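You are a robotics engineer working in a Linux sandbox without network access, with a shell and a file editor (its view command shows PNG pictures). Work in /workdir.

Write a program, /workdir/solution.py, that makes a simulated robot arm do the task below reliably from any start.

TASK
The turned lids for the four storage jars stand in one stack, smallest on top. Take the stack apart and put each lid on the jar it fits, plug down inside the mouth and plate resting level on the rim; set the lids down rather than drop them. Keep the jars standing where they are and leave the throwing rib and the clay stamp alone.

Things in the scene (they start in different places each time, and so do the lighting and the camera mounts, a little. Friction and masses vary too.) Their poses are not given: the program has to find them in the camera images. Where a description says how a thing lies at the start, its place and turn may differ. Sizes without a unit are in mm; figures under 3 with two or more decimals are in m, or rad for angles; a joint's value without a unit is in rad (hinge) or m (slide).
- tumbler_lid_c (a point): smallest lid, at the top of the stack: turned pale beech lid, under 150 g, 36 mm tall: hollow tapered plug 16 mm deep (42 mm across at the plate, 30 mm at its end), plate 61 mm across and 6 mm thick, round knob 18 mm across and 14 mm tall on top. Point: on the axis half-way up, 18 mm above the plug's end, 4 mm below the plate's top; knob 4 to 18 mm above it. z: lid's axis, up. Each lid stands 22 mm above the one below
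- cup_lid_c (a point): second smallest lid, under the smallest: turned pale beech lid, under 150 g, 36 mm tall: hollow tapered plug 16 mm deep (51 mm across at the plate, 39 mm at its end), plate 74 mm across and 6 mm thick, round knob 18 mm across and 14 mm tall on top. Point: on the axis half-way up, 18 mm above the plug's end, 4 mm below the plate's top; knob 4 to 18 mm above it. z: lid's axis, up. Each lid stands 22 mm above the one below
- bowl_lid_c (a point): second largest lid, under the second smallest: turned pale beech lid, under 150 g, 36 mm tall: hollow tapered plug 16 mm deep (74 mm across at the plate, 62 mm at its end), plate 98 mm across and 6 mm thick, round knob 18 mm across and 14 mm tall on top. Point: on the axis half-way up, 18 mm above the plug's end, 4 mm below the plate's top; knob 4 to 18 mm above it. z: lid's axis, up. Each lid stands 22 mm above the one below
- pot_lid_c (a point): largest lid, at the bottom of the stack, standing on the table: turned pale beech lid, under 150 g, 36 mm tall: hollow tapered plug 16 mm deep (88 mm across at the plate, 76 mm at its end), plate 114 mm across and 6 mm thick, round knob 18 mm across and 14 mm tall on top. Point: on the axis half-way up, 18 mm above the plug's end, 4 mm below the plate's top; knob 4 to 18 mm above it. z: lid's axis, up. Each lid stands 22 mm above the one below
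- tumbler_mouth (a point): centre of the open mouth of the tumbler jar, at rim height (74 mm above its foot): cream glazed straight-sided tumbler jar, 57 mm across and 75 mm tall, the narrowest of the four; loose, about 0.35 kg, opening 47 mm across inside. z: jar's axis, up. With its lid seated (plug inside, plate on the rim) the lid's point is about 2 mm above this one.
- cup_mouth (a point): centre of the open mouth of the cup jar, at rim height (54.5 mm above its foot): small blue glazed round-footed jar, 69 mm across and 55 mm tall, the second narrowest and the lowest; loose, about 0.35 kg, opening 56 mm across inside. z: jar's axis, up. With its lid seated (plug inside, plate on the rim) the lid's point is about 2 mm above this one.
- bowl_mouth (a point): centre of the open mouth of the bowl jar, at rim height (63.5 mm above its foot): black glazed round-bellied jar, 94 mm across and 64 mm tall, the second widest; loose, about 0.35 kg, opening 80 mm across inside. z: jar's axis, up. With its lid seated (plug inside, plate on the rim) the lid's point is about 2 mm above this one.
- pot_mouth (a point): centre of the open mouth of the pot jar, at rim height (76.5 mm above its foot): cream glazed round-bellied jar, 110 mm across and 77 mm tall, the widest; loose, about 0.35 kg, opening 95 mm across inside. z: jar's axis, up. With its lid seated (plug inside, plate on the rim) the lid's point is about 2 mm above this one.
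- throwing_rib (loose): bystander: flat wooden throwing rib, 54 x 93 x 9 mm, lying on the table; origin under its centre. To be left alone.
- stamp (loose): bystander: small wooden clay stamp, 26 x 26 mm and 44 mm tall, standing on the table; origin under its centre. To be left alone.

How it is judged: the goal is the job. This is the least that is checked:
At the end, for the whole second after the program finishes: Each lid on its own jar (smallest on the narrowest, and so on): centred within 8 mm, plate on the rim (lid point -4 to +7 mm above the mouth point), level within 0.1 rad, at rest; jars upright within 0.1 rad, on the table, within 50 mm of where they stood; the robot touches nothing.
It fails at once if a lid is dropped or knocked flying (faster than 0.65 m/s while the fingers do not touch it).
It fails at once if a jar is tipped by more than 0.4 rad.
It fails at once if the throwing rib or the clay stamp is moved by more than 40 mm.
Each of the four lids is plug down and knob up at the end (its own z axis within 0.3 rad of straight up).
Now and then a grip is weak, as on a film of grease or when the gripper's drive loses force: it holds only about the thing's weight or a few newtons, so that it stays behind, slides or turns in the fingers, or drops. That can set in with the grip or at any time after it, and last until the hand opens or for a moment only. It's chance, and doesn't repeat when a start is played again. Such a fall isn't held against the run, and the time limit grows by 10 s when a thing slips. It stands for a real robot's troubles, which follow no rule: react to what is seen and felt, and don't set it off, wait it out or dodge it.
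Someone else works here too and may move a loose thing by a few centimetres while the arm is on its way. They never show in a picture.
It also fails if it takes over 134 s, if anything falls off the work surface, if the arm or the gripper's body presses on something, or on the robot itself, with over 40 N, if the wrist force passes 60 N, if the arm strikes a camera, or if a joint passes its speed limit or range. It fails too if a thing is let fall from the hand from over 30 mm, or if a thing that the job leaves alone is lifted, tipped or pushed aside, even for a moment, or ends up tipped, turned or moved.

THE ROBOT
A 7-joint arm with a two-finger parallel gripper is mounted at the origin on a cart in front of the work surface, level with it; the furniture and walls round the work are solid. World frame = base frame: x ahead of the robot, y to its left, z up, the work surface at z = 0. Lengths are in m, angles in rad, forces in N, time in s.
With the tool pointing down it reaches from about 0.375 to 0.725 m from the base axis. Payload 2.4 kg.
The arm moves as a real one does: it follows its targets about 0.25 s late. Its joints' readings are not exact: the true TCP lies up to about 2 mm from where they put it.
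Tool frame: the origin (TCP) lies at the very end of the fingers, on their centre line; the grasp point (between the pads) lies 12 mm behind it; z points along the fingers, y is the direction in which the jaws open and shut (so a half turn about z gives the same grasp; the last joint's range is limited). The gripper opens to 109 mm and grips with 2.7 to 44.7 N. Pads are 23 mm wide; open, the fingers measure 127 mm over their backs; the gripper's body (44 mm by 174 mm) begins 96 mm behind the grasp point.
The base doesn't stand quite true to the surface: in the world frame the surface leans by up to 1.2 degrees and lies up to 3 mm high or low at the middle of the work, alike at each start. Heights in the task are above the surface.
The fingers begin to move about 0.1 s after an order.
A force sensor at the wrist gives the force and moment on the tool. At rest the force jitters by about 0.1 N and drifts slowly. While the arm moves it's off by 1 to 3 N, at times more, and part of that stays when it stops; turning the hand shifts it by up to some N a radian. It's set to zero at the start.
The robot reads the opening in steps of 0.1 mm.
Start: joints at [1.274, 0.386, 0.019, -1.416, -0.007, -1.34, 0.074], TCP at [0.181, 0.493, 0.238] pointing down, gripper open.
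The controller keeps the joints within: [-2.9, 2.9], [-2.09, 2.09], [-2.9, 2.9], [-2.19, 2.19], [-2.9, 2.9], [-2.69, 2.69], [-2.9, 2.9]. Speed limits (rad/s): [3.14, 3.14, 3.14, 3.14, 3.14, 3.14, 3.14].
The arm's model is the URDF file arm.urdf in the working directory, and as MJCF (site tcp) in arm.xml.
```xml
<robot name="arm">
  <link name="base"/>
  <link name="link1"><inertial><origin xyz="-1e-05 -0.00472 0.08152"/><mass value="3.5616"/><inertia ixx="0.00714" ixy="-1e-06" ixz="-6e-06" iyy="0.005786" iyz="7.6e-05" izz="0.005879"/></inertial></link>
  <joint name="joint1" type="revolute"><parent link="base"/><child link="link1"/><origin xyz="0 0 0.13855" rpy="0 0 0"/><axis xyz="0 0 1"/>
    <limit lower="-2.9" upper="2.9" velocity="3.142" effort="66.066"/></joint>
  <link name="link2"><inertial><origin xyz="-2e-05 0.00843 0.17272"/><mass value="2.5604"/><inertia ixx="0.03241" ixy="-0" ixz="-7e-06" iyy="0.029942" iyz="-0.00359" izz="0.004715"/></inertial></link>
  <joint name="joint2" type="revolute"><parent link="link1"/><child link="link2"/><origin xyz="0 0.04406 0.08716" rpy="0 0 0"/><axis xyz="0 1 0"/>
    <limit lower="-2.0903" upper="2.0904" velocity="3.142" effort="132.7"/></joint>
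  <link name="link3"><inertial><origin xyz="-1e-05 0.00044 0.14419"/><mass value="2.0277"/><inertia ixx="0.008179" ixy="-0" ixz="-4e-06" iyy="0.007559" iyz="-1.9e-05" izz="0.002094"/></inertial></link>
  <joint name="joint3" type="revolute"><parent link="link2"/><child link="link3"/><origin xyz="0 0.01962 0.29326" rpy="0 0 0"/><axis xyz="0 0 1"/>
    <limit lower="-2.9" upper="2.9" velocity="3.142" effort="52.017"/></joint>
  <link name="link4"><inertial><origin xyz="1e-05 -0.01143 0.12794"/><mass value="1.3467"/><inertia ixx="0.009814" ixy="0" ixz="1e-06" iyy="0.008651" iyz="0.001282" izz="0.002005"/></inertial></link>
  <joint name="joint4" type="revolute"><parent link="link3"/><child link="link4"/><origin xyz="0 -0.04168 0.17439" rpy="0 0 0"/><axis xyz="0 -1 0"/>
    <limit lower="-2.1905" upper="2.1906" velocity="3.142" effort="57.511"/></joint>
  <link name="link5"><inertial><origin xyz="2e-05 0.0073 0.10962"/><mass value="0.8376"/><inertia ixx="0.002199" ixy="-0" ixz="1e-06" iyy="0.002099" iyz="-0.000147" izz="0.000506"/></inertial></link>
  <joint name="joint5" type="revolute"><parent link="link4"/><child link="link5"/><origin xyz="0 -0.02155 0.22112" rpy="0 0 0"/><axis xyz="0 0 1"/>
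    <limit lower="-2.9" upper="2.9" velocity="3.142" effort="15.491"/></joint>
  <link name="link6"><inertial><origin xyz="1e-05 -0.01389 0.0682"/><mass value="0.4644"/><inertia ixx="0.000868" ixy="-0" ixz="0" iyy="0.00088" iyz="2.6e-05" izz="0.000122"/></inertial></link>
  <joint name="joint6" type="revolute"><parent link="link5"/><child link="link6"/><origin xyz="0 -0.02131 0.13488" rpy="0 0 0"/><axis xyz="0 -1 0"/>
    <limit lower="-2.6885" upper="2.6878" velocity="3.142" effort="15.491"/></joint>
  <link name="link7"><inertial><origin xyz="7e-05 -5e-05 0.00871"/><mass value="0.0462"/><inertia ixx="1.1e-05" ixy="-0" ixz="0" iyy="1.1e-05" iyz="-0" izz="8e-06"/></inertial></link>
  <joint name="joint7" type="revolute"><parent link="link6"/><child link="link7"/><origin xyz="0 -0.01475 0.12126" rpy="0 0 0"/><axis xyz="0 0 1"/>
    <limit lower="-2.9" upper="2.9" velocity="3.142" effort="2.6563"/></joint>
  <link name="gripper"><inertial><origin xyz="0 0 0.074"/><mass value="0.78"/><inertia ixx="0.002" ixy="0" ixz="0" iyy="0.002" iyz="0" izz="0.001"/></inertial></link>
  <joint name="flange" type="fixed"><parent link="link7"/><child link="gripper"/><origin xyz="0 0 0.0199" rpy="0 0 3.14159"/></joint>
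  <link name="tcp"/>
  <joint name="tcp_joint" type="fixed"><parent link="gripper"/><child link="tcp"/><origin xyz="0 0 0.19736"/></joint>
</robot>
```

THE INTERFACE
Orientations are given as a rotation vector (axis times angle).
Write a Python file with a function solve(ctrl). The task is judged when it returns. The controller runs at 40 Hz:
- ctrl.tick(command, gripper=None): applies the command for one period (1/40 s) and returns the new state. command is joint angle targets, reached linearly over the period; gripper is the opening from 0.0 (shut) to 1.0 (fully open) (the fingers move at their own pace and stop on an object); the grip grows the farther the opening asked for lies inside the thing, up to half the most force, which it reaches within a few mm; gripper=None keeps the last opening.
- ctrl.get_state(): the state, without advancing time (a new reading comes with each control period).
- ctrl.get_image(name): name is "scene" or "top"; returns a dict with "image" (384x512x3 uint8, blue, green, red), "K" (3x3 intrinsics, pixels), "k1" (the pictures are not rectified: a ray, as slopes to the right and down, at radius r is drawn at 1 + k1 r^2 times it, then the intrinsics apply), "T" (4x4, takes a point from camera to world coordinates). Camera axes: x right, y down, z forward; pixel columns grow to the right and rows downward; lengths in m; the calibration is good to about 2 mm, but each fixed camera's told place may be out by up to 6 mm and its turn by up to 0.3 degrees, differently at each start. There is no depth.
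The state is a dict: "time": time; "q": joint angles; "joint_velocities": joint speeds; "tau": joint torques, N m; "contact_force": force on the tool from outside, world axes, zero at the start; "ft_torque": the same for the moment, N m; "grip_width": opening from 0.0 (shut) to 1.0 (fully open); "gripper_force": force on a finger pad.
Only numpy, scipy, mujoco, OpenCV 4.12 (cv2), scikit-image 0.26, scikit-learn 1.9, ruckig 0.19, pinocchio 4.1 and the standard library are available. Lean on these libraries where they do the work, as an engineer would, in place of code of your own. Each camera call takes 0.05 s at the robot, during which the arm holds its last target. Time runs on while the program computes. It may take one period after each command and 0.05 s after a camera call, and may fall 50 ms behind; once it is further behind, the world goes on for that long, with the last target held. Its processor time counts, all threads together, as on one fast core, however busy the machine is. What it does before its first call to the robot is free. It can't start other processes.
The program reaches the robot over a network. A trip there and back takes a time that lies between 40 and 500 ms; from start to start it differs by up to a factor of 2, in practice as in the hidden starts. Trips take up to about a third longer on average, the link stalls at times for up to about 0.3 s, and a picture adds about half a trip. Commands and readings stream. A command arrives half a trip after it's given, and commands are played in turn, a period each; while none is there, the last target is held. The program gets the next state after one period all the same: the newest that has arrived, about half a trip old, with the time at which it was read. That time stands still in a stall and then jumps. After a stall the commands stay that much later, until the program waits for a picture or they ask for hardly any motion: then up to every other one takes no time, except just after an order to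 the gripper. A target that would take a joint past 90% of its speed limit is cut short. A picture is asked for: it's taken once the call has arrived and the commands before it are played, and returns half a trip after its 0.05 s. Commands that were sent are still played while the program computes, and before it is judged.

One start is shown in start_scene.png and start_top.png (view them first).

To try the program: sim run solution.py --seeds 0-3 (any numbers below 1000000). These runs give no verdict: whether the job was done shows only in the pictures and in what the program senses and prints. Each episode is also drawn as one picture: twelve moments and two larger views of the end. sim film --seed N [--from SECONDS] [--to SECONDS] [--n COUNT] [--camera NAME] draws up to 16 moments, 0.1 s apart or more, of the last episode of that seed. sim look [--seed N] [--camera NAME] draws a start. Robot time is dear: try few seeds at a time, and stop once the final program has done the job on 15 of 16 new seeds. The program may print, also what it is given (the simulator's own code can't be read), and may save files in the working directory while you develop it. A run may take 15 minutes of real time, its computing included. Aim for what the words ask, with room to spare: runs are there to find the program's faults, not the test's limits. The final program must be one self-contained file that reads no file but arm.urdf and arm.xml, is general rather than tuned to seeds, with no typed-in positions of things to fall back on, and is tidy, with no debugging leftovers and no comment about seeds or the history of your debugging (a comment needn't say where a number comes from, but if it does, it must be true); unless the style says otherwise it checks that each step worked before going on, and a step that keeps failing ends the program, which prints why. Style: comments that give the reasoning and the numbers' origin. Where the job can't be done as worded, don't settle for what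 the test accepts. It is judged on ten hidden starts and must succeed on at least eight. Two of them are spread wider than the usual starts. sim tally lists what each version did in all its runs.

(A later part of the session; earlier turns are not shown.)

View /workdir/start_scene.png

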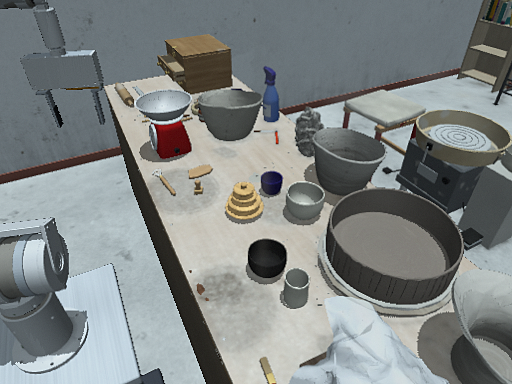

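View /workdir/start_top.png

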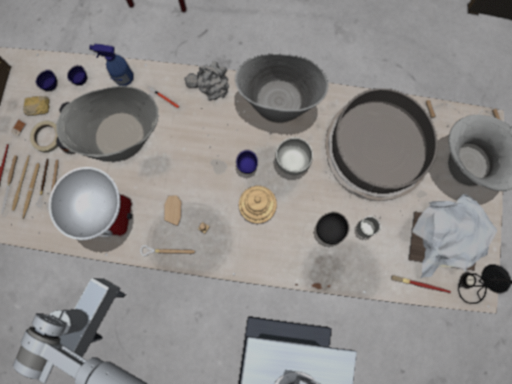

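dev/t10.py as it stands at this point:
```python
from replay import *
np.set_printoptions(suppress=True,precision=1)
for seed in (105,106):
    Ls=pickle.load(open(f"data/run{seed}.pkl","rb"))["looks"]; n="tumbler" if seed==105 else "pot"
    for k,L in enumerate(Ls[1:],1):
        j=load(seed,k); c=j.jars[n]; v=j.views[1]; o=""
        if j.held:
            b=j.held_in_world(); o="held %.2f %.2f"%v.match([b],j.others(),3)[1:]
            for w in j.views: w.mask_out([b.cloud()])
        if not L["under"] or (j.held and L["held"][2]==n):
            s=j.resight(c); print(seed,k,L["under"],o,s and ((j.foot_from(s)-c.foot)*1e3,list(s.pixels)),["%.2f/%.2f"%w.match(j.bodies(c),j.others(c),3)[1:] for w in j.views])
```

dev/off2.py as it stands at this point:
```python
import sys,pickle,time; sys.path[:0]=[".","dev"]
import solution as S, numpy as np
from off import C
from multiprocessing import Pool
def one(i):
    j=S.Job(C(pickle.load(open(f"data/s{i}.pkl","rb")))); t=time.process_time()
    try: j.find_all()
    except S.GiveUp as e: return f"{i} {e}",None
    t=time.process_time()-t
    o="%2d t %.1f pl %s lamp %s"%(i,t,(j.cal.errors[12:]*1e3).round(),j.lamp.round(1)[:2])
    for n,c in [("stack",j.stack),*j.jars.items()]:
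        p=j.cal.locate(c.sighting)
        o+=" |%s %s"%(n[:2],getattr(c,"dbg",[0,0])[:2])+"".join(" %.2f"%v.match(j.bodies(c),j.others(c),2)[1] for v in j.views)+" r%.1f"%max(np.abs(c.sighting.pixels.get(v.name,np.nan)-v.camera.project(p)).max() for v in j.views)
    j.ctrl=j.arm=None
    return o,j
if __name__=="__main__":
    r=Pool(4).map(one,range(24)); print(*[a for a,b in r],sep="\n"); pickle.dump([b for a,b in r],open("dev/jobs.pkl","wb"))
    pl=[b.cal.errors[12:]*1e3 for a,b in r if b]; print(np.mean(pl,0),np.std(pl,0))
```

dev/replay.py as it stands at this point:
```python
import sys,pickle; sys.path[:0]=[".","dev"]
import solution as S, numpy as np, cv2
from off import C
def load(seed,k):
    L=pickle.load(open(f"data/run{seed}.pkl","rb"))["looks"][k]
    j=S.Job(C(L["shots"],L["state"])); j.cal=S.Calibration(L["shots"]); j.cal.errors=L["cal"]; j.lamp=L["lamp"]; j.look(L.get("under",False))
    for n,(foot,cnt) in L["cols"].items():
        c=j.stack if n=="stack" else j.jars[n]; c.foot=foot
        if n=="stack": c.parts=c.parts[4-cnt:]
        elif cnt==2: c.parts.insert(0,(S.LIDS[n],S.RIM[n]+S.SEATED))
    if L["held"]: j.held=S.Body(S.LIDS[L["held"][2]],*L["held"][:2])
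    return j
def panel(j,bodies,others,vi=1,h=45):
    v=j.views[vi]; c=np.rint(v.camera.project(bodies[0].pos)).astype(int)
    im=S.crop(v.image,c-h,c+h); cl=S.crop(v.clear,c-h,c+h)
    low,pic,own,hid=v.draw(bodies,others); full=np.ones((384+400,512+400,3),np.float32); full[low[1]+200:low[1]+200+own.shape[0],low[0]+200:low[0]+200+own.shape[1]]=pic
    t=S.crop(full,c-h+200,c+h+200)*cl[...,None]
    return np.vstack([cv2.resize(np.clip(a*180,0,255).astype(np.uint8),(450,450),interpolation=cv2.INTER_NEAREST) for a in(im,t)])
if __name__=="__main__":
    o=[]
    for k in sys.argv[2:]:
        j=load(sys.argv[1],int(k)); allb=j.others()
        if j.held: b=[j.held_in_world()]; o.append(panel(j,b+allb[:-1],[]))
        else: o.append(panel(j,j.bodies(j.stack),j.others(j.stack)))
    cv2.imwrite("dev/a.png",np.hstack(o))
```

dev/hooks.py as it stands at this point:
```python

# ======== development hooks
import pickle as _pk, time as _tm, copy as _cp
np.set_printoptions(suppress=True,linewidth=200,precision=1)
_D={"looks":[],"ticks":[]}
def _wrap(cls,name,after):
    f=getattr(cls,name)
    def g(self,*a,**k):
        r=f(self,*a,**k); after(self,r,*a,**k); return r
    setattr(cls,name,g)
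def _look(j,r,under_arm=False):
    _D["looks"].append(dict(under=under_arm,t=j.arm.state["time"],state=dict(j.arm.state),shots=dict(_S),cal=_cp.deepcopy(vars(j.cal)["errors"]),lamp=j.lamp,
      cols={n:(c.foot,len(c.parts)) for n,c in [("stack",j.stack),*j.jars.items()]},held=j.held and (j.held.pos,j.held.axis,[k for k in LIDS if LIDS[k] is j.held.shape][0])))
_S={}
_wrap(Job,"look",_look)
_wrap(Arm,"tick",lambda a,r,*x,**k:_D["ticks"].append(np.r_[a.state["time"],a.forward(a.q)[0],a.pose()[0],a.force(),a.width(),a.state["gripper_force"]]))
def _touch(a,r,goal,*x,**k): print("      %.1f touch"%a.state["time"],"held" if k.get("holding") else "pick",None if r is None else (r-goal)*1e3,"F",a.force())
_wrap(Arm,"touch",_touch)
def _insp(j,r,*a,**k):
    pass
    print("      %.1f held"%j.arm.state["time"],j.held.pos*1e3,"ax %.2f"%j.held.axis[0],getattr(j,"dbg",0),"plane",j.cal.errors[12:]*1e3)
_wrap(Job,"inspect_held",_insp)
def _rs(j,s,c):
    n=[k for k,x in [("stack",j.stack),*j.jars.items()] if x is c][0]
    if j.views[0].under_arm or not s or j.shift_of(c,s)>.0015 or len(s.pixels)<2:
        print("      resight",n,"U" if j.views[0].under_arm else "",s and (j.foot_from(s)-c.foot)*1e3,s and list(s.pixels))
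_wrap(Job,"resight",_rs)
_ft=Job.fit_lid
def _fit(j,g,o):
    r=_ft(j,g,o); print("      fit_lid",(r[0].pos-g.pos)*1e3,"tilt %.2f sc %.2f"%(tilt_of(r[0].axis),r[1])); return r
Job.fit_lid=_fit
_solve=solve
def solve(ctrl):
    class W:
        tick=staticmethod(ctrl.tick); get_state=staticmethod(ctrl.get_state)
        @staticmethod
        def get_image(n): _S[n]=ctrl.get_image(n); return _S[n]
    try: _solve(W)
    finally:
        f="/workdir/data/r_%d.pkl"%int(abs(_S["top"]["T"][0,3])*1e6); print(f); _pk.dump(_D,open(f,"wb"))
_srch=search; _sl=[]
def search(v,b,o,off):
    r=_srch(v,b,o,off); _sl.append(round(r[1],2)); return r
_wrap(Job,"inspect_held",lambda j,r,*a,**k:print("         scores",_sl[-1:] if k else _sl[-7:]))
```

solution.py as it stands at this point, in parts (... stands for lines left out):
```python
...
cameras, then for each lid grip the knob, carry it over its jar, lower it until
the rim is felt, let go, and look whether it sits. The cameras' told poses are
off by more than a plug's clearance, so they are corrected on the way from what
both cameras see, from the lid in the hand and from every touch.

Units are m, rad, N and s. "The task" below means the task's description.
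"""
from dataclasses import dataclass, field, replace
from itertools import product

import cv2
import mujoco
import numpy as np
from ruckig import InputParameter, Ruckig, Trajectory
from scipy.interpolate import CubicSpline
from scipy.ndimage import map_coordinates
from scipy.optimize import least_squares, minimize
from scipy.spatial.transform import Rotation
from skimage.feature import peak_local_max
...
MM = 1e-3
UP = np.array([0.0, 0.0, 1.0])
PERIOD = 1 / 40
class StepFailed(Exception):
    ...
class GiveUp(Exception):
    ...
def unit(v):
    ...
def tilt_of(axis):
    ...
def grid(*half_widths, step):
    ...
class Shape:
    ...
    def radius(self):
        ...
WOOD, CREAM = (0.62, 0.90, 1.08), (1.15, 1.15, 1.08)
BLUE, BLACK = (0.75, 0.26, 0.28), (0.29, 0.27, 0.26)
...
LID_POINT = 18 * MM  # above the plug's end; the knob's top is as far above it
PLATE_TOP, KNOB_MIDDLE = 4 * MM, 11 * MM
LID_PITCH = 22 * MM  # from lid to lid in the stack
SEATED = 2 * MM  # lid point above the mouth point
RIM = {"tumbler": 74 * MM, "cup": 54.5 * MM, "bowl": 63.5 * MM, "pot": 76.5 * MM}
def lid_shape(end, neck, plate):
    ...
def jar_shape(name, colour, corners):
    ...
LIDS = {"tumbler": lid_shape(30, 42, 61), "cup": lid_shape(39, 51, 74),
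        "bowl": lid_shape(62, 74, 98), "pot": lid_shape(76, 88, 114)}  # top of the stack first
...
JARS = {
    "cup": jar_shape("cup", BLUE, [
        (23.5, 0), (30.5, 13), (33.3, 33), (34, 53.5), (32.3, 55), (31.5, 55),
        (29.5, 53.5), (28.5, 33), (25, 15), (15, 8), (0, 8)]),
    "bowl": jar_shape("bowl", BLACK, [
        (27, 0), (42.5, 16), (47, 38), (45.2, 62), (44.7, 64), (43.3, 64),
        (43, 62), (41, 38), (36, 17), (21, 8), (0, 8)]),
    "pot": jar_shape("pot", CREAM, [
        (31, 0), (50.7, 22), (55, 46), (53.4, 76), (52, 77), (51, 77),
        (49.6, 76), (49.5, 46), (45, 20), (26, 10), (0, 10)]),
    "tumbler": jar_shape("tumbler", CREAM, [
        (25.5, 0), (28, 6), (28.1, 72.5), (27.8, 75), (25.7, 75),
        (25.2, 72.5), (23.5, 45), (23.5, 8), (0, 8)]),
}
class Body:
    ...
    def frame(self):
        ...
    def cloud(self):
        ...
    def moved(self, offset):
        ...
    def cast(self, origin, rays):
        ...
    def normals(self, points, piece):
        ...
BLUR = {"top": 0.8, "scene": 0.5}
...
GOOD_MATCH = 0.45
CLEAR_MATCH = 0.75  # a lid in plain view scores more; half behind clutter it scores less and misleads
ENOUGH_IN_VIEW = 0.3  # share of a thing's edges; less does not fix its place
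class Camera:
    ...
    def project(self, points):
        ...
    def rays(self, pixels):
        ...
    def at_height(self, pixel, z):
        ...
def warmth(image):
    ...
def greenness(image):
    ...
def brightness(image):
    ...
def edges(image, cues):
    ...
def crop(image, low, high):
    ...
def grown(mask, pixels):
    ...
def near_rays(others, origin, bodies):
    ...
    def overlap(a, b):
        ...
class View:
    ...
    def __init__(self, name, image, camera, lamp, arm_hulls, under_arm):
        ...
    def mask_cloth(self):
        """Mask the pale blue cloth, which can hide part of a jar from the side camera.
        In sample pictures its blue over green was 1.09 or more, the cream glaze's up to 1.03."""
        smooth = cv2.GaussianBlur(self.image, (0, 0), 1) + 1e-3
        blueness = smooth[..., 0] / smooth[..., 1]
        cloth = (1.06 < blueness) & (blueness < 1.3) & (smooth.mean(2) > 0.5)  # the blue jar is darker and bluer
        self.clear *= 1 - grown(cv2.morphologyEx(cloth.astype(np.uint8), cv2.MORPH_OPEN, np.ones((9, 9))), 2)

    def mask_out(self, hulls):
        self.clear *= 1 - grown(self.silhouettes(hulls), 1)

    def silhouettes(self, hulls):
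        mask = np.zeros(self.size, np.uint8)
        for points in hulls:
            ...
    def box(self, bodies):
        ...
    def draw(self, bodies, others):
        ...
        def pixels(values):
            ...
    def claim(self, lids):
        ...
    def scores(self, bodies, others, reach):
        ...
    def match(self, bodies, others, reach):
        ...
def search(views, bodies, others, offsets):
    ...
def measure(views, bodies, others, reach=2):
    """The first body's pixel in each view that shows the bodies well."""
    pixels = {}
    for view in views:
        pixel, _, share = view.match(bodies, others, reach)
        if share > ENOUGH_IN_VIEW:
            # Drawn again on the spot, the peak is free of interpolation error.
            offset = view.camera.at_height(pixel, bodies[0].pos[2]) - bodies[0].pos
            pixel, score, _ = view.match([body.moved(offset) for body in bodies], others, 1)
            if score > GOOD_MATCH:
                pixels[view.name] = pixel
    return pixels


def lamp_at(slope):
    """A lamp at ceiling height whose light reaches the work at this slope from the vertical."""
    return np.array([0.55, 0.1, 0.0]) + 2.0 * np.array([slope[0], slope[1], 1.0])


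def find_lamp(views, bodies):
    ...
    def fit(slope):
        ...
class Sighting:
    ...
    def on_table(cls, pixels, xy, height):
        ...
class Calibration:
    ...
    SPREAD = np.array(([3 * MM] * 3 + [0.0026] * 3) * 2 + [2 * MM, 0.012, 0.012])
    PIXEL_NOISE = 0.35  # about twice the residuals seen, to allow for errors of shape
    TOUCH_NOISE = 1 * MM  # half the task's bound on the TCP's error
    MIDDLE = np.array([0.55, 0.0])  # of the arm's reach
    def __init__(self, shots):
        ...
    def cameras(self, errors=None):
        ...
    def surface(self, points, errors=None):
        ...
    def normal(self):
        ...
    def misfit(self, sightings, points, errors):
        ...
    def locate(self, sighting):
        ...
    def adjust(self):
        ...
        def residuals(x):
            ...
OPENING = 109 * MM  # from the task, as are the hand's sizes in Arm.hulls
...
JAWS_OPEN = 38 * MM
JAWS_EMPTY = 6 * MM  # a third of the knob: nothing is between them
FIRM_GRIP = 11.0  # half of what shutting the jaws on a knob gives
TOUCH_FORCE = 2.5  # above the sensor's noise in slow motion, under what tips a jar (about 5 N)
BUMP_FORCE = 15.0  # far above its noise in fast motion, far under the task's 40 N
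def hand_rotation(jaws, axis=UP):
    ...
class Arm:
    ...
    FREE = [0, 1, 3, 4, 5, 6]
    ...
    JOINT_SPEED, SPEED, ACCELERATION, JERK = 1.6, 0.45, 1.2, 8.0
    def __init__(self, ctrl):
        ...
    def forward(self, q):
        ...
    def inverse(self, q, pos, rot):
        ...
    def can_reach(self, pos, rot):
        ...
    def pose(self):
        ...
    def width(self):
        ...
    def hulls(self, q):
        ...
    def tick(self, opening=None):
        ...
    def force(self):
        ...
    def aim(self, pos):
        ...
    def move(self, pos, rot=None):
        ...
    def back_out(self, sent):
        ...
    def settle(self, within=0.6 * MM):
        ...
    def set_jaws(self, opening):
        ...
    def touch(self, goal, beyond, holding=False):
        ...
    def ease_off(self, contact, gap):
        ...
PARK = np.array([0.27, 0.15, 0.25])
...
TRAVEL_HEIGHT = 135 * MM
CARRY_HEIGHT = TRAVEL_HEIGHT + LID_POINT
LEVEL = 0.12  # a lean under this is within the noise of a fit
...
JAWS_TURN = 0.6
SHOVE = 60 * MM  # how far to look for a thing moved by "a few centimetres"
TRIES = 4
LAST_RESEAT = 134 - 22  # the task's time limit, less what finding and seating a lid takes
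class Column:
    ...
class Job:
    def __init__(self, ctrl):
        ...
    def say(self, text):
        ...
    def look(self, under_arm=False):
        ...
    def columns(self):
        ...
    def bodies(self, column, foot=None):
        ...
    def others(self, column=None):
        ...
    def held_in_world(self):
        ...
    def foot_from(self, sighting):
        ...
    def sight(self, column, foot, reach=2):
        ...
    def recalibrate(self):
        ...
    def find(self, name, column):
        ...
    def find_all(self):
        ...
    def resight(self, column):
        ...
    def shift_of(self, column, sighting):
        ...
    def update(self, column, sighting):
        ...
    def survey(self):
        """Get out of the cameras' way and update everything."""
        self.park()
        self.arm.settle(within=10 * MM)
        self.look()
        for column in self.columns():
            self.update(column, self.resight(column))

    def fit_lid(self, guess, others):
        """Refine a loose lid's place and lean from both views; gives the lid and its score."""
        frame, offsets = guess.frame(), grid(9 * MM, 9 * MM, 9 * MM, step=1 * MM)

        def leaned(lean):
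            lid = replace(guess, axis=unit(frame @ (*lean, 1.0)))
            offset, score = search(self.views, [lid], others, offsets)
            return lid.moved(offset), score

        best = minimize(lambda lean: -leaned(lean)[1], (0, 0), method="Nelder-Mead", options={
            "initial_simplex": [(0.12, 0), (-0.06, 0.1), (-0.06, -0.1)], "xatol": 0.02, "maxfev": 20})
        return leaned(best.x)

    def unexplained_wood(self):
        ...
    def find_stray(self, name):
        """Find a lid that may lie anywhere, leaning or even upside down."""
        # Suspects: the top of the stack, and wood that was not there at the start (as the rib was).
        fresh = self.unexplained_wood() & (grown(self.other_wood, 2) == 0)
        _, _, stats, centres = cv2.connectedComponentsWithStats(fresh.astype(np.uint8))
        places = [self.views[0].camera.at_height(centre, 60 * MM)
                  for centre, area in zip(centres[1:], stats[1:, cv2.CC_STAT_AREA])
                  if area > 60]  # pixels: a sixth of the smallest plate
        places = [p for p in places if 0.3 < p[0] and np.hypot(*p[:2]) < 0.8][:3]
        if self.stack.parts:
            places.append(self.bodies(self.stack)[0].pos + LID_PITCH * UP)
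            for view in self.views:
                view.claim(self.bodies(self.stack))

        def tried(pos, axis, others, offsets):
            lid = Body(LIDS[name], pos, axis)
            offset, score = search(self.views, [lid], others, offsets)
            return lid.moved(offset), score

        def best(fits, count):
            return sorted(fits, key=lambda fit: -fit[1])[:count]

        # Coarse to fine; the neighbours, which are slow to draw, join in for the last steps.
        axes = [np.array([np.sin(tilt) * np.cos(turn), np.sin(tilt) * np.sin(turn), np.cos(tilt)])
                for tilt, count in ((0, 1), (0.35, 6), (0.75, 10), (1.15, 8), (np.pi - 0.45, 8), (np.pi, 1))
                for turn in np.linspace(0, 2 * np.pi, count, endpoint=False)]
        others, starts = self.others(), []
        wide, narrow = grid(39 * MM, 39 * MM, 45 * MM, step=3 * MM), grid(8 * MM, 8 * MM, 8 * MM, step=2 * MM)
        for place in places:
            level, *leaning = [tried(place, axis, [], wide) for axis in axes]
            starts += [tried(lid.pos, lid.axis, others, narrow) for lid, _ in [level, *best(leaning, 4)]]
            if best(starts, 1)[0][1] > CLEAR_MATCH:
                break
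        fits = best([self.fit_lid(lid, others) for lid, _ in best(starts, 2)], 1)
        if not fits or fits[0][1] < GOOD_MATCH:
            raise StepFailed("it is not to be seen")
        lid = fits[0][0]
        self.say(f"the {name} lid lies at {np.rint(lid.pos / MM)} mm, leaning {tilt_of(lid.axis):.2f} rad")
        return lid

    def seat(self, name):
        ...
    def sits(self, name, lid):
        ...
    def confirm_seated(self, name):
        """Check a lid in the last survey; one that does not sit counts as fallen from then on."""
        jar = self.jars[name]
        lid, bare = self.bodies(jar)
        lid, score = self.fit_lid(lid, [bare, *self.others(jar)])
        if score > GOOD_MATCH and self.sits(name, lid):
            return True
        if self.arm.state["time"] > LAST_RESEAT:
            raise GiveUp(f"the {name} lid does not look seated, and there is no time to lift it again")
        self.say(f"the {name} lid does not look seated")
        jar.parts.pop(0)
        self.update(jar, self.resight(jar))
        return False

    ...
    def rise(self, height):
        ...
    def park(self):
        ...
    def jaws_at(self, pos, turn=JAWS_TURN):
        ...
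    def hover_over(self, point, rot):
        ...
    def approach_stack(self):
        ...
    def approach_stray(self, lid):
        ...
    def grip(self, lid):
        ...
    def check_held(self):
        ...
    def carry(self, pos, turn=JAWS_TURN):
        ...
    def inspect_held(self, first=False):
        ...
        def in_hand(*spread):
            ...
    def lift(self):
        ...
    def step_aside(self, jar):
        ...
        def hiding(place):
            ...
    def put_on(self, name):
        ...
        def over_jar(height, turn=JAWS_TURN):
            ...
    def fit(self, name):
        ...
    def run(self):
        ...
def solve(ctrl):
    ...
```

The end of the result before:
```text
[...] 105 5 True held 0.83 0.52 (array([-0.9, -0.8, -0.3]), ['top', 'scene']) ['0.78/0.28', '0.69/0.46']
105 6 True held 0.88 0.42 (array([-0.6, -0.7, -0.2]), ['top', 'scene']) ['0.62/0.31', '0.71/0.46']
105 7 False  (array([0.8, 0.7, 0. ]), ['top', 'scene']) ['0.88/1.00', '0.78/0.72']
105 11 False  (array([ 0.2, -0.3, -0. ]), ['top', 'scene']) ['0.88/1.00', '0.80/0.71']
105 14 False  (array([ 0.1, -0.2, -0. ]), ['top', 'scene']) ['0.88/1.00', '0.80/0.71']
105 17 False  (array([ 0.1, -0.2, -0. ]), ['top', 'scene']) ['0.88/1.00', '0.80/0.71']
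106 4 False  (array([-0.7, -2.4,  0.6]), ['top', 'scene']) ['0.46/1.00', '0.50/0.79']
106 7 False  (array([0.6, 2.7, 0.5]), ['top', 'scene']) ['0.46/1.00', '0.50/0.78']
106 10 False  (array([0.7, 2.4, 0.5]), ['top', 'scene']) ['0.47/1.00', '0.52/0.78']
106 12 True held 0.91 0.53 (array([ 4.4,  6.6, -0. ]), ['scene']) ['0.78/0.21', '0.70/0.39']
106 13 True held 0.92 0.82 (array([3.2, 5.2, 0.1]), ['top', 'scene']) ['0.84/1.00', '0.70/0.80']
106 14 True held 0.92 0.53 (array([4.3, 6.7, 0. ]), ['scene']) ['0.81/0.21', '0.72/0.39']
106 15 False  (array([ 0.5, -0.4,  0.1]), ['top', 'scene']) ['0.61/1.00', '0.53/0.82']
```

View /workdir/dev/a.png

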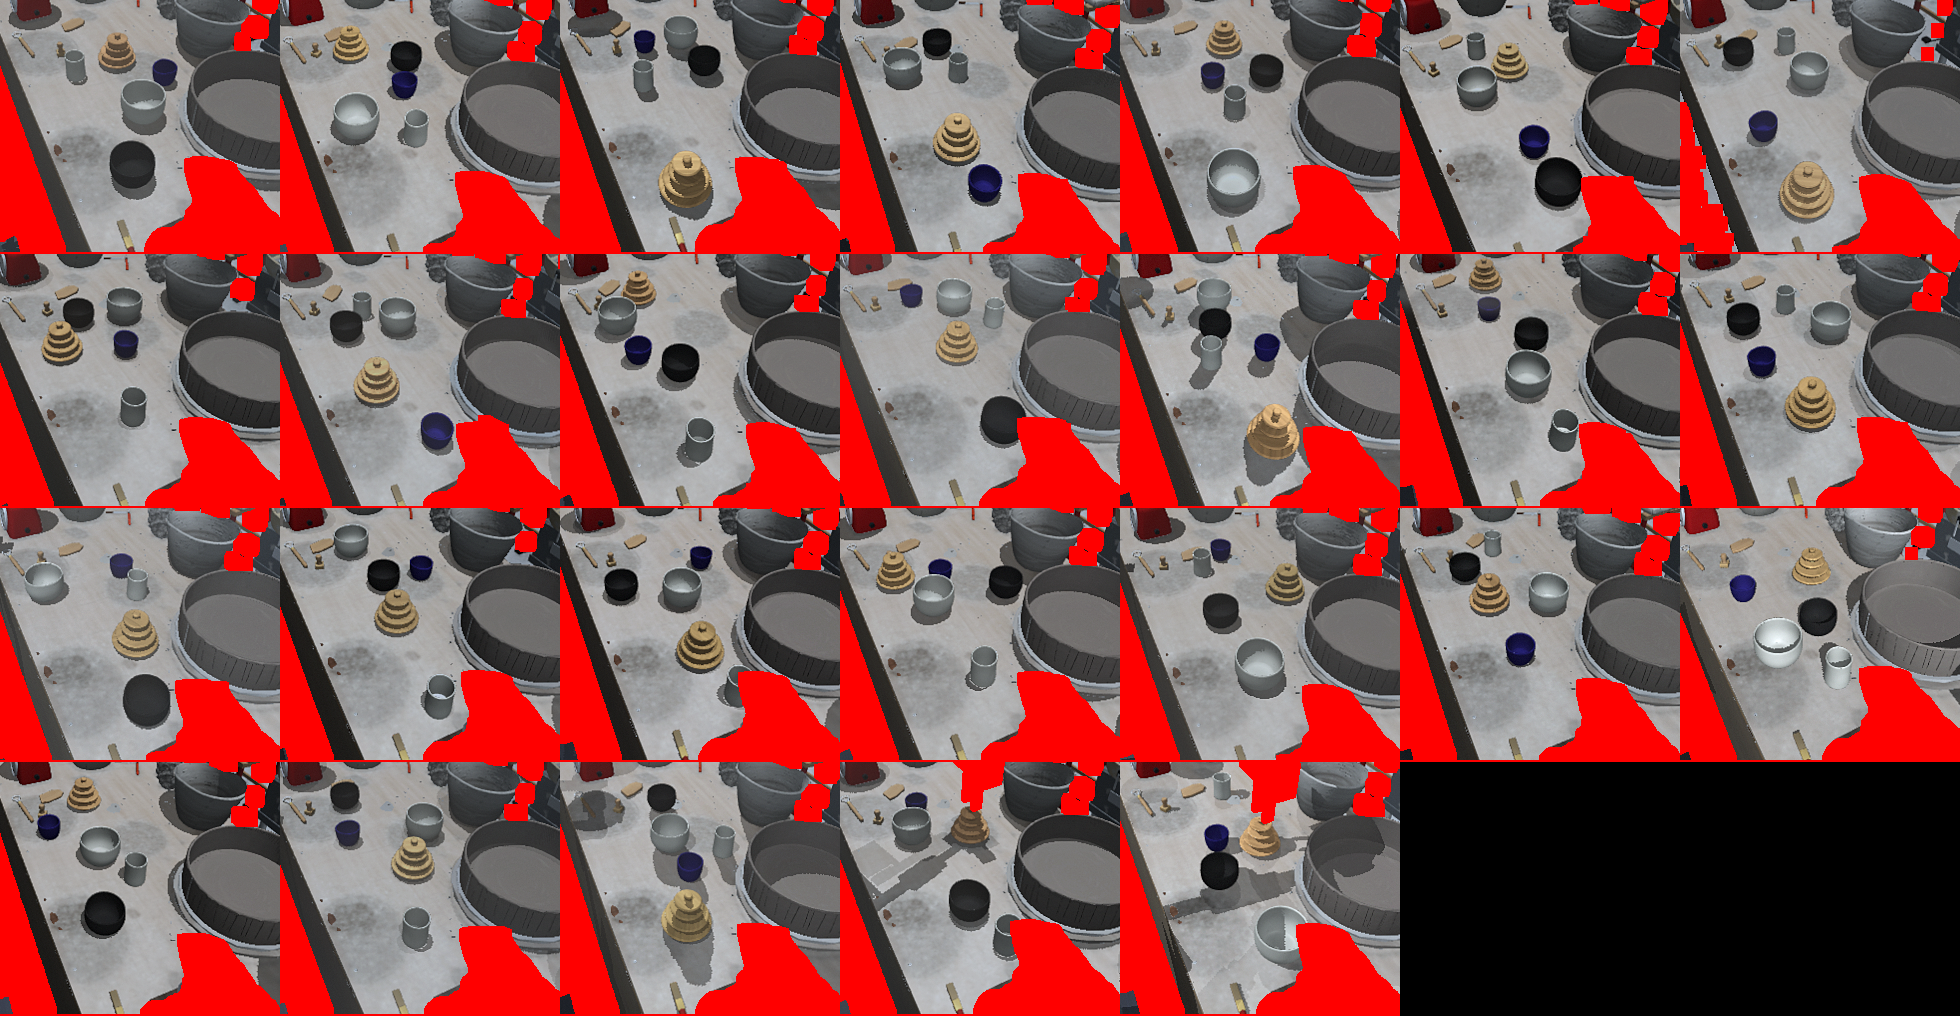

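```bash
cd /workdir; python3 - <<'E'
s=open("solution.py").read()
def rep(a,b):
    global s
    assert s.count(a)==1,(s.count(a),a)
    s=s.replace(a,b)
rep("blue over green was 1.09 or more, the cream glaze's up to 1.03","blue over green was 1.08 or more, the cream glaze's up to 1.02")
rep("(1.06 < blueness)","(1.05 < blueness)")
rep("from dataclasses","from copy import copy\nfrom dataclasses")
rep('''    def mask_out(self''','''    def in_shade(self):
        """The same view, matched as if the arm's shadow lay on the thing."""
        view = copy(self)
        view.under_arm = True
        return view

    def mask_out(self''')
a=s.index("    pixels = {}\n    for view in views:\n        pixel, _, share"); b=s.index("def lamp_at")
s=s[:a]+'''    def best_pixel(view):
        pixel, _, share = view.match(bodies, others, reach)
        if share < ENOUGH_IN_VIEW:
            return 0.0, pixel
        # Drawn again on the spot, the peak is free of interpolation error.
        offset = view.camera.at_height(pixel, bodies[0].pos[2]) - bodies[0].pos
        pixel, score, _ = view.match([body.moved(offset) for body in bodies], others, 1)
        return score, pixel

    pixels = {}
    for view in views:
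        score, pixel = best_pixel(view)
        if score < 0.6 and not view.under_arm:  # under a low lamp even the parked arm shades things
            score, pixel = max((score, pixel), best_pixel(view.in_shade()), key=lambda fit: fit[0])
        if score > GOOD_MATCH:
            pixels[view.name] = pixel
    return pixels


'''+s[b:]
rep("def fit_lid(self, guess, others):","def fit_lid(self, views, guess, others):")
rep("offset, score = search(self.views, [lid], others, offsets)\n            return lid.moved(offset), score\n\n        best = min","offset, score = search(views, [lid], others, offsets)\n            return lid.moved(offset), score\n\n        best = min")
rep("self.fit_lid(lid, others)","self.fit_lid(self.views, lid, others)")
rep('''        lid, score = self.fit_lid(lid, [bare, *self.others(jar)])
        if score > GOOD_MATCH and self.sits(name, lid):
            return True
''','''        for views in (self.views, [view.in_shade() for view in self.views]):
            seen, score = self.fit_lid(views, lid, [bare, *self.others(jar)])
            if score > GOOD_MATCH and self.sits(name, seen):
                return True
''')
open("solution.py","w").write(s)
for f in("dev/hooks0.py","dev/hooks.py"):
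    h=open(f).read().replace("def _fit(j,g,o):\n    r=_ft(j,g,o)","def _fit(j,v,g,o):\n    r=_ft(j,v,g,o)"); open(f,"w").write(h)
E
export OMP_NUM_THREADS=1; python3 dev/t10.py | grep ^106; python3 dev/off2.py | sed 's/\[0, 0\]//g' | cut -c1-150 | grep "^20\|^23\|^ 5\|^11\|^\["
python3 - <<'E'
import sys; sys.path[:0]=["dev"]
from replay import *
np.set_printoptions(suppress=True,precision=1)
for seed in (106,105,20,22,9):
    j=load(seed,-1)
    for n,c in j.jars.items():
        if len(c.parts)<2: continue
        j.update(c,j.resight(c)); lid,bare=j.bodies(c); o=[]
        for V in (j.views,[v.in_shade() for v in j.views]):
            b,s=j.fit_lid(V,lid,[bare]+j.others(c)); o.append(f"{(b.pos-lid.pos)*1e3} {S.tilt_of(b.axis):.2f} {s:.2f}")
        print(seed,n,*o,sep=" | ")
E
awk 'length>120' solution.py
```

```text
106 4 False  (array([1.7, 0. , 0.2]), ['top', 'scene']) ['0.46/1.00', '0.50/0.79']
106 7 False  (array([2.9, 5.3, 0.1]), ['top', 'scene']) ['0.46/1.00', '0.50/0.78']
106 10 False  (array([2.9, 4.8, 0.1]), ['top', 'scene']) ['0.47/1.00', '0.52/0.78']
106 12 True held 0.91 0.53 (array([ 4.4,  6.6, -0. ]), ['scene']) ['0.78/0.21', '0.70/0.39']
106 13 True held 0.92 0.82 (array([3.2, 5.2, 0.1]), ['top', 'scene']) ['0.84/1.00', '0.71/0.80']
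106 14 True held 0.92 0.53 (array([4.3, 6.7, 0. ]), ['scene']) ['0.81/0.21', '0.72/0.39']
106 15 False  (array([ 0.4, -0.1,  0.2]), ['top', 'scene']) ['0.61/1.00', '0.54/0.82']
 5 t 6.4 pl [ 0. -2. -6.] lamp [ 0.2 -0.4] |st  0.81 0.89 r0.2 |cu  0.91 0.81 r0.2 |bo  0.94 0.82 r0.2 |po  0.72 0.72 r0.2 |tu  0.67 0.79 r0.5
11 t 6.2 pl [-0. 10. -9.] lamp [1.6 1. ] |st  0.87 0.72 r0.1 |cu  0.88 0.83 r0.1 |bo  0.84 0.78 r0.2 |po  0.75 0.71 r0.2 |tu  0.85 0.76 r0.2
20 t 6.4 pl [ 0. 11. -4.] lamp [-0.1 -1.5] |st  0.91 0.82 r0.1 |cu  0.91 0.82 r0.2 |bo  0.83 0.78 r0.3 |po  0.72 0.56 r0.0 |tu  0.90 0.66 r0.2
23 t 6.5 pl [ 0.  5. -1.] lamp [1.1 2.2] |st  0.87 0.72 r0.2 |cu  0.86 0.81 r0.1 |bo  0.80 0.86 r0.2 |po  0.67 0.74 r0.1 |tu  0.85 0.80 r0.1
[-0.02  8.78 -3.86] [0.34 4.11 4.39]
106 | cup | [0. 0. 0.] 0.02 0.73 | [0. 1. 0.] 0.03 0.96
106 | bowl | [0. 0. 0.] 0.07 0.72 | [0. 0. 0.] 0.05 0.95
106 | pot | [0. 0. 0.] 0.01 0.61 | [-1.  0.  2.] 0.03 0.94
106 | tumbler | [0. 0. 0.] 0.04 0.77 | [0. 0. 1.] 0.07 0.96
105 | cup | [0. 0. 0.] 0.04 0.89 | [ 0.  1. -1.] 0.08 0.96
105 | bowl | [0. 0. 0.] 0.01 0.87 | [ 0.  0. -1.] 0.03 0.90
105 | pot | [0. 0. 0.] 0.02 0.85 | [ 0.  1. -1.] 0.03 0.94
105 | tumbler | [0. 0. 0.] 0.02 0.83 | [0. 0. 0.] 0.04 0.89
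20 | cup | [0. 0. 0.] 0.04 0.87 | [-1.  0.  1.] 0.04 0.96
20 | bowl | [0. 0. 1.] 0.02 0.85 | [-1. -1.  2.] 0.02 0.96
20 | pot | [0. 0. 2.] 0.01 0.85 | [0. 0. 2.] 0.01 0.97
20 | tumbler | [0. 0. 1.] 0.02 0.83 | [0. 0. 1.] 0.02 0.96
22 | cup | [0. 0. 0.] 0.06 0.84 | [0. 0. 0.] 0.04 0.92
22 | bowl | [0. 0. 1.] 0.01 0.83 | [0. 0. 1.] 0.03 0.91
22 | pot | [0. 0. 0.] 0.03 0.81 | [0. 0. 1.] 0.03 0.92
22 | tumbler | [0. 0. 0.] 0.02 0.84 | [0. 0. 0.] 0.04 0.90
9 | cup | [0. 0. 0.] 0.05 0.89 | [0. 0. 0.] 0.03 0.95
9 | bowl | [0. 0. 0.] 0.02 0.92 | [0. 0. 0.] 0.02 0.95
9 | pot | [0. 0. 0.] 0.03 0.80 | [ 0.  1. -1.] 0.05 0.92
9 | tumbler | [0. 0. 0.] 0.02 0.89 | [0. 0. 0.] 0.04 0.95
```

```bash
cd /workdir; md5sum solution.py; sim run solution.py --seeds 200-207 > dev/final1.log; grep -v "is on its jar\|printed" dev/final1.log
```

```text
2f9d98987689a8d62c4c61baf2bb7d25  solution.py
seed 200: ran (75.52 s, 8.03 s of it while the program computed)
  peaks (forces smoothed over 0.04 s; joint_speed as a share of its limit): {'wrist_N': 11.15, 'joint_speed': 0.46}
      72.0 s  done: all four lids are seated
seed 201: ran (77.66 s, 8.34 s of it while the program computed)
  peaks (forces smoothed over 0.04 s; joint_speed as a share of its limit): {'wrist_N': 13.01, 'joint_speed': 0.48}
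      74.0 s  done: all four lids are seated
seed 202: ran (77.27 s, 9.09 s of it while the program computed)
  peaks (forces smoothed over 0.04 s; joint_speed as a share of its limit): {'wrist_N': 8.18, 'joint_speed': 0.5}
      33.7 s  the lid has shifted in the fingers
      74.0 s  done: all four lids are seated
seed 203: ran (81.63 s, 10.58 s of it while the program computed)
  peaks (forces smoothed over 0.04 s; joint_speed as a share of its limit): {'wrist_N': 9.31, 'joint_speed': 0.46}
      76.7 s  done: all four lids are seated
seed 204: ran (76.33 s, 9.82 s of it while the program computed)
  peaks (forces smoothed over 0.04 s; joint_speed as a share of its limit): {'wrist_N': 8.61, 'joint_speed': 0.5}
      72.2 s  done: all four lids are seated
seed 205: ran (79.08 s, 9.31 s of it while the program computed)
  peaks (forces smoothed over 0.04 s; joint_speed as a share of its limit): {'wrist_N': 9.87, 'joint_speed': 0.46}
      33.1 s  the lid has shifted in the fingers
      75.0 s  done: all four lids are seated
seed 206: ran (80.34 s, 11.23 s of it while the program computed)
  peaks (forces smoothed over 0.04 s; joint_speed as a share of its limit): {'wrist_N': 9.34, 'joint_speed': 0.46}
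      75.6 s  done: all four lids are seated
seed 207: ran (86.57 s, 10.07 s of it while the program computed)
  peaks (forces smoothed over 0.04 s; joint_speed as a share of its limit): {'wrist_N': 9.32, 'joint_speed': 0.48}
      71.3 s  the pot jar has been moved, or the view is poor; stepping aside to look
      83.0 s  done: all four lids are seated
seed 200 drawn, picture: /workdir/pics/film_67_200.png
seed 201 drawn, picture: /workdir/pics/film_67_201.png
seed 202 drawn, picture: /workdir/pics/film_67_202.png
seed 203 drawn, picture: /workdir/pics/film_67_203.png
seed 204 drawn, picture: /workdir/pics/film_67_204.png
seed 205 drawn, picture: /workdir/pics/film_67_205.png
seed 206 drawn, picture: /workdir/pics/film_67_206.png
seed 207 drawn, picture: /workdir/pics/film_67_207.png
8 run
```

```bash
cd /workdir; sim run solution.py --seeds 208-215 > dev/final2.log; grep -v "is on its jar\|printed" dev/final2.log; python3 - <<'E'
import cv2,numpy as np,glob
o=[]
for s in range(200,216):
    im=cv2.imread(glob.glob(f"pics/film_*_{s}.png")[0]); o.append(cv2.resize(im[820:1080,740:1060],None,fx=1.5,fy=1.5,interpolation=cv2.INTER_CUBIC))
cv2.imwrite("dev/a.png",np.vstack([np.hstack(o[i:i+4]) for i in range(0,16,4)]))
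E
sim tally | tail -30
```

View /workdir/dev/a.png

```text
seed 208: ran (80.49 s, 8.54 s of it while the program computed)
  peaks (forces smoothed over 0.04 s; joint_speed as a share of its limit): {'wrist_N': 15.09, 'joint_speed': 0.46}
      77.0 s  done: all four lids are seated
seed 209: ran (76.28 s, 9.43 s of it while the program computed)
  peaks (forces smoothed over 0.04 s; joint_speed as a share of its limit): {'wrist_N': 9.75, 'joint_speed': 0.46}
      72.7 s  done: all four lids are seated
seed 210: ran (76.23 s, 9.46 s of it while the program computed)
  peaks (forces smoothed over 0.04 s; joint_speed as a share of its limit): {'wrist_N': 9.03, 'joint_speed': 0.46}
      72.4 s  done: all four lids are seated
seed 211: ran (96.77 s, 13.27 s of it while the program computed)
  peaks (forces smoothed over 0.04 s; joint_speed as a share of its limit): {'wrist_N': 10.62, 'joint_speed': 0.47}
      16.8 s  the tumbler jar has been moved, or the view is poor; stepping aside to look
      36.1 s  cup lid: the lid slipped out of the fingers
      38.0 s  the cup lid lies at [594. 290.  61.] mm, leaning 0.07 rad
      92.1 s  done: all four lids are seated
seed 212: ran (94.65 s, 12.97 s of it while the program computed)
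  peaks (forces smoothed over 0.04 s; joint_speed as a share of its limit): {'wrist_N': 7.82, 'joint_speed': 0.46}
      16.6 s  the lid has shifted in the fingers
      30.3 s  cup lid: the lid slipped out of the fingers
      32.1 s  the cup lid lies at [503. -77.  65.] mm, leaning 0.07 rad
      61.7 s  the bowl jar has been moved, or the view is poor; stepping aside to look
      90.1 s  done: all four lids are seated
seed 213: ran (79.08 s, 8.79 s of it while the program computed)
  peaks (forces smoothed over 0.04 s; joint_speed as a share of its limit): {'wrist_N': 12.13, 'joint_speed': 0.46}
      75.5 s  done: all four lids are seated
seed 214: ran (82.6 s, 10.37 s of it while the program computed)
  peaks (forces smoothed over 0.04 s; joint_speed as a share of its limit): {'wrist_N': 11.12, 'joint_speed': 0.46}
      16.6 s  the lid has shifted in the fingers
      79.0 s  done: all four lids are seated
seed 215: ran (90.57 s, 11.14 s of it while the program computed)
  peaks (forces smoothed over 0.04 s; joint_speed as a share of its limit): {'wrist_N': 9.75, 'joint_speed': 0.46}
      48.2 s  bowl lid: the lid slipped out of the fingers
      50.4 s  the bowl lid lies at [ 477. -140.   40.] mm, leaning 0.11 rad
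      87.1 s  done: all four lids are seated
seed 208 drawn, picture: /workdir/pics/film_75_208.png
seed 209 drawn, picture: /workdir/pics/film_75_209.png
seed 210 drawn, picture: /workdir/pics/film_75_210.png
seed 211 drawn, picture: /workdir/pics/film_75_211.png
seed 212 drawn, picture: /workdir/pics/film_75_212.png
seed 213 drawn, picture: /workdir/pics/film_75_213.png
seed 214 drawn, picture: /workdir/pics/film_75_214.png
seed 215 drawn, picture: /workdir/pics/film_75_215.png
8 run
versions 1-8: 33 runs
version 9, dev/dbg.py: 6 runs, on seeds 4-9; peak wrist force 15 N, highest fall 0 mm, largest shift of a thing to be left alone 0 mm
version 10, dev/dbg.py: 1 runs, on seeds 12; peak wrist force 12 N, highest fall 0 mm, largest shift of a thing to be left alone 0 mm
version 11, dev/dbg.py: 1 runs, on seeds 13; peak wrist force 8 N, highest fall 101 mm, largest shift of a thing to be left alone 8 mm
version 12, dev/dbg.py: 1 runs, on seeds 14; peak wrist force 10 N, highest fall 65 mm, largest shift of a thing to be left alone 4 mm
version 13, dev/dbg.py: 1 runs, on seeds 15; peak wrist force 9 N, highest fall 59 mm, largest shift of a thing to be left alone 1 mm
version 14, dev/dbg.py: 1 runs, on seeds 14; peak wrist force 9 N, highest fall 43 mm, largest shift of a thing to be left alone 3 mm
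version 15, dev/dbg.py: 1 runs, on seeds 16; peak wrist force 10 N, highest fall 69 mm, largest shift of a thing to be left alone 4 mm
version 16, dev/dbg.py: 3 runs, on seeds 20-22; peak wrist force 13 N, highest fall 0 mm, largest shift of a thing to be left alone 0 mm
version 17, solution.py: 8 runs, on seeds 100-107; peak wrist force 13 N, highest fall 0 mm, largest shift of a thing to be left alone 0 mm
version 18, dev/dbg.py: 1 runs, on seeds 105; peak wrist force 12 N, highest fall 0 mm, largest shift of a thing to be left alone 1 mm
version 19, dev/dbg.py: 2 runs, on seeds 105-106; peak wrist force 10 N, highest fall 0 mm, largest shift of a thing to be left alone 0 mm
version 20, solution.py as it stands: 16 runs, on seeds 200-215; peak wrist force 15 N, highest fall 0 mm, largest shift of a thing to be left alone 2 mm
```

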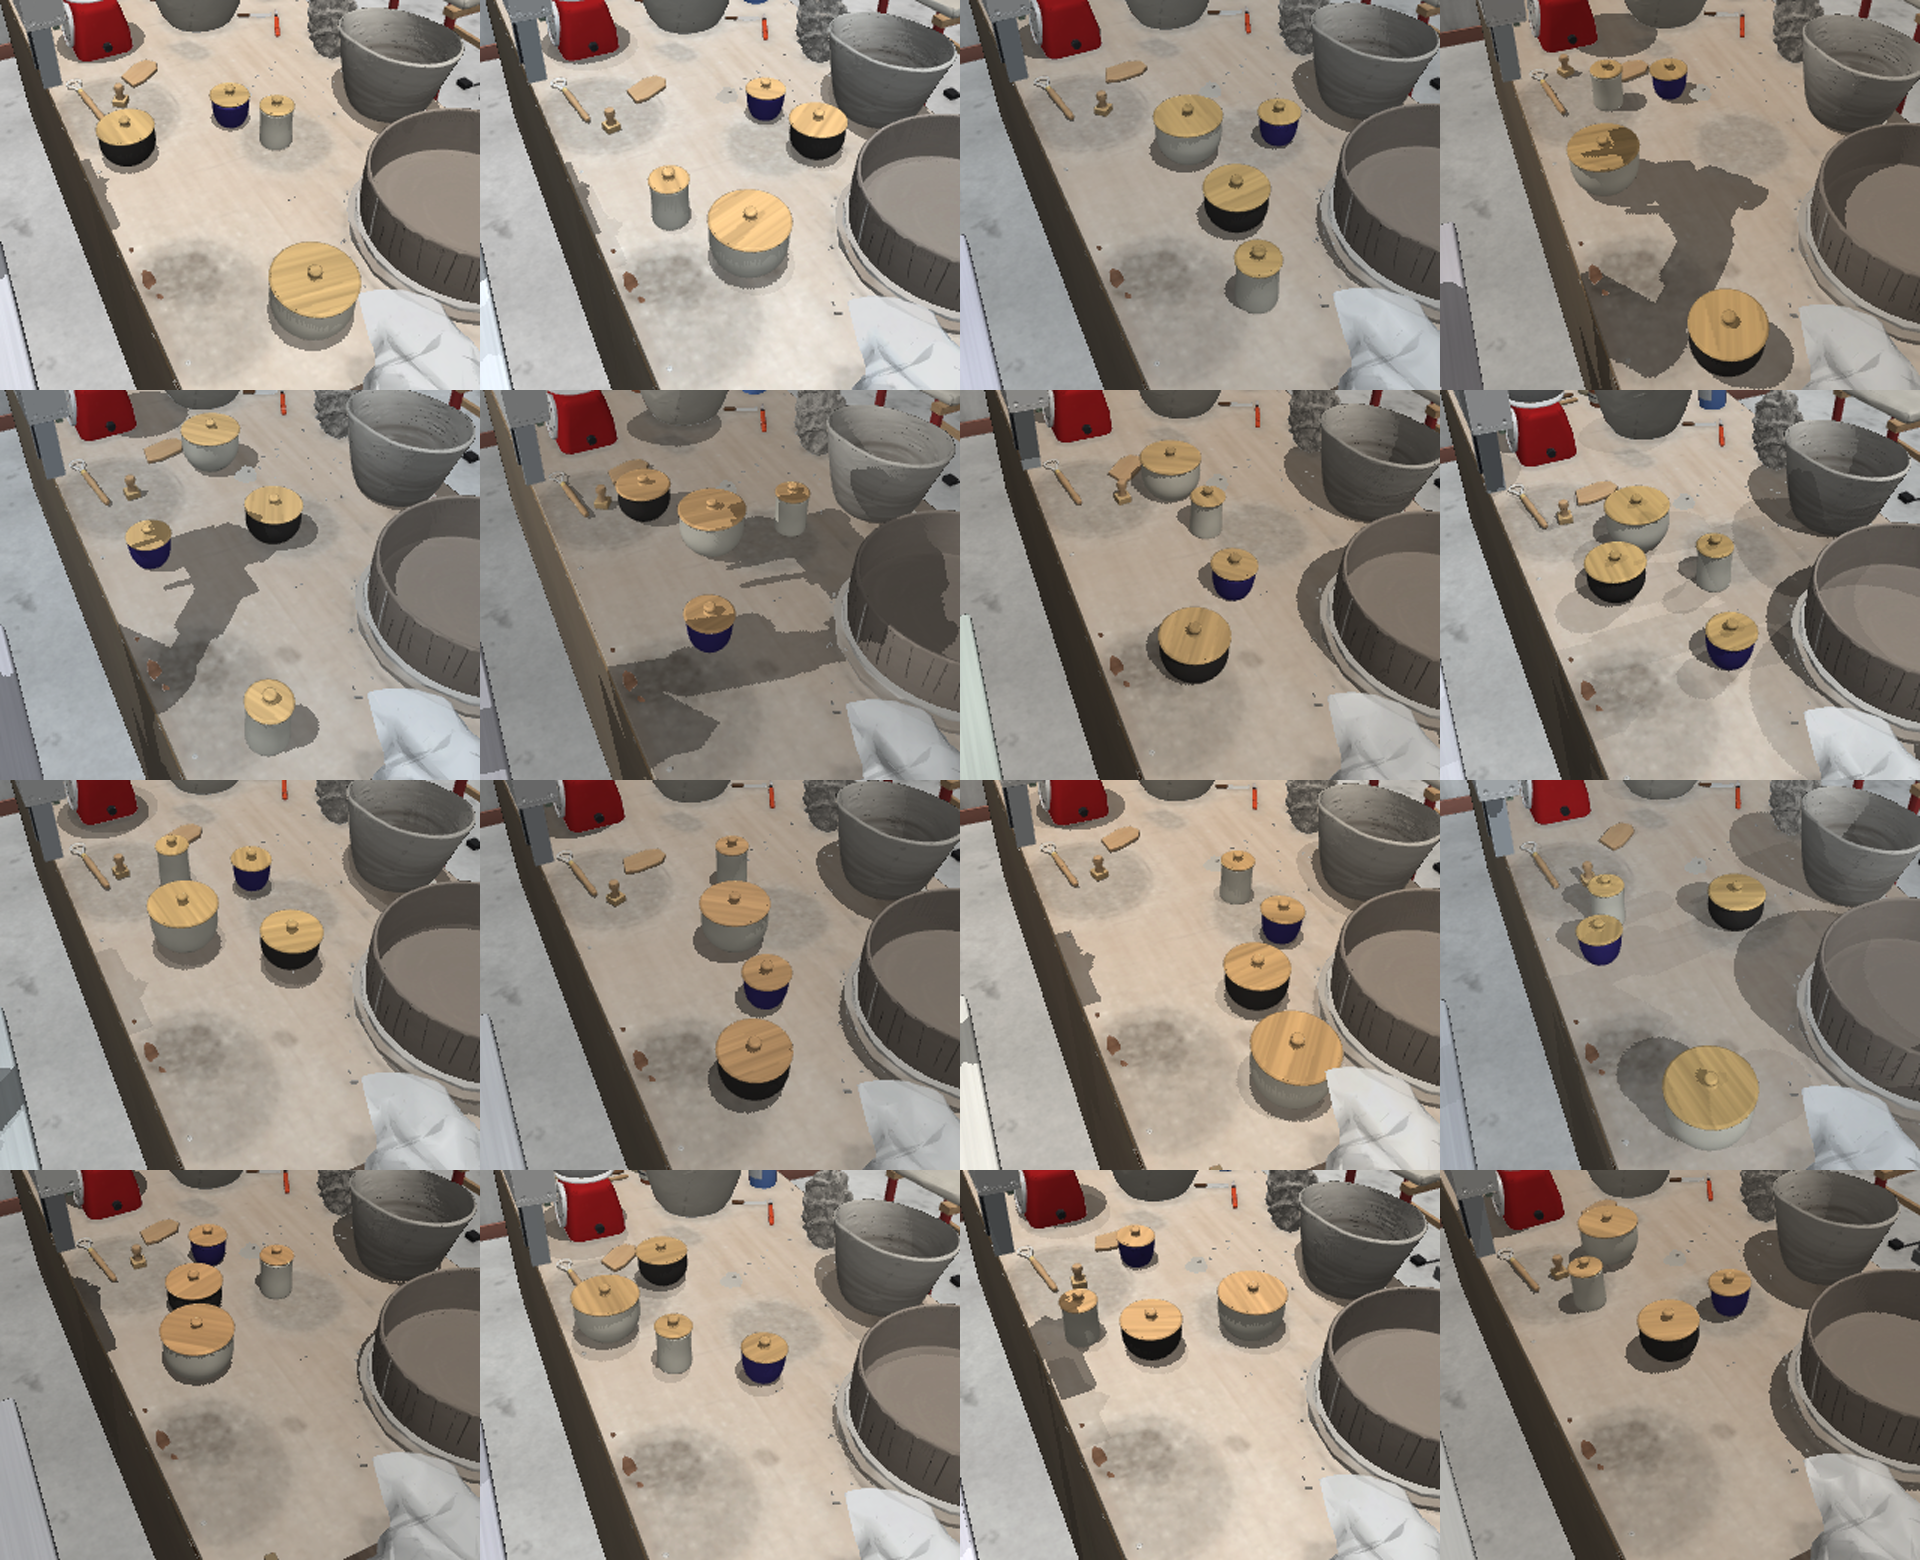

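```bash
cd /workdir; md5sum solution.py; grep -n -i "dbg\|seed\|pickle\|open(" solution.py; wc -l solution.py; grep -h "^seed.*ran" dev/final[12].log | sed 's/.*ran (\([0-9.]*\) s.*/\1/' | sort -n | sed -n '1p;$p'
```

```text
2f9d98987689a8d62c4c61baf2bb7d25  solution.py
1187 solution.py
75.52
96.77
```

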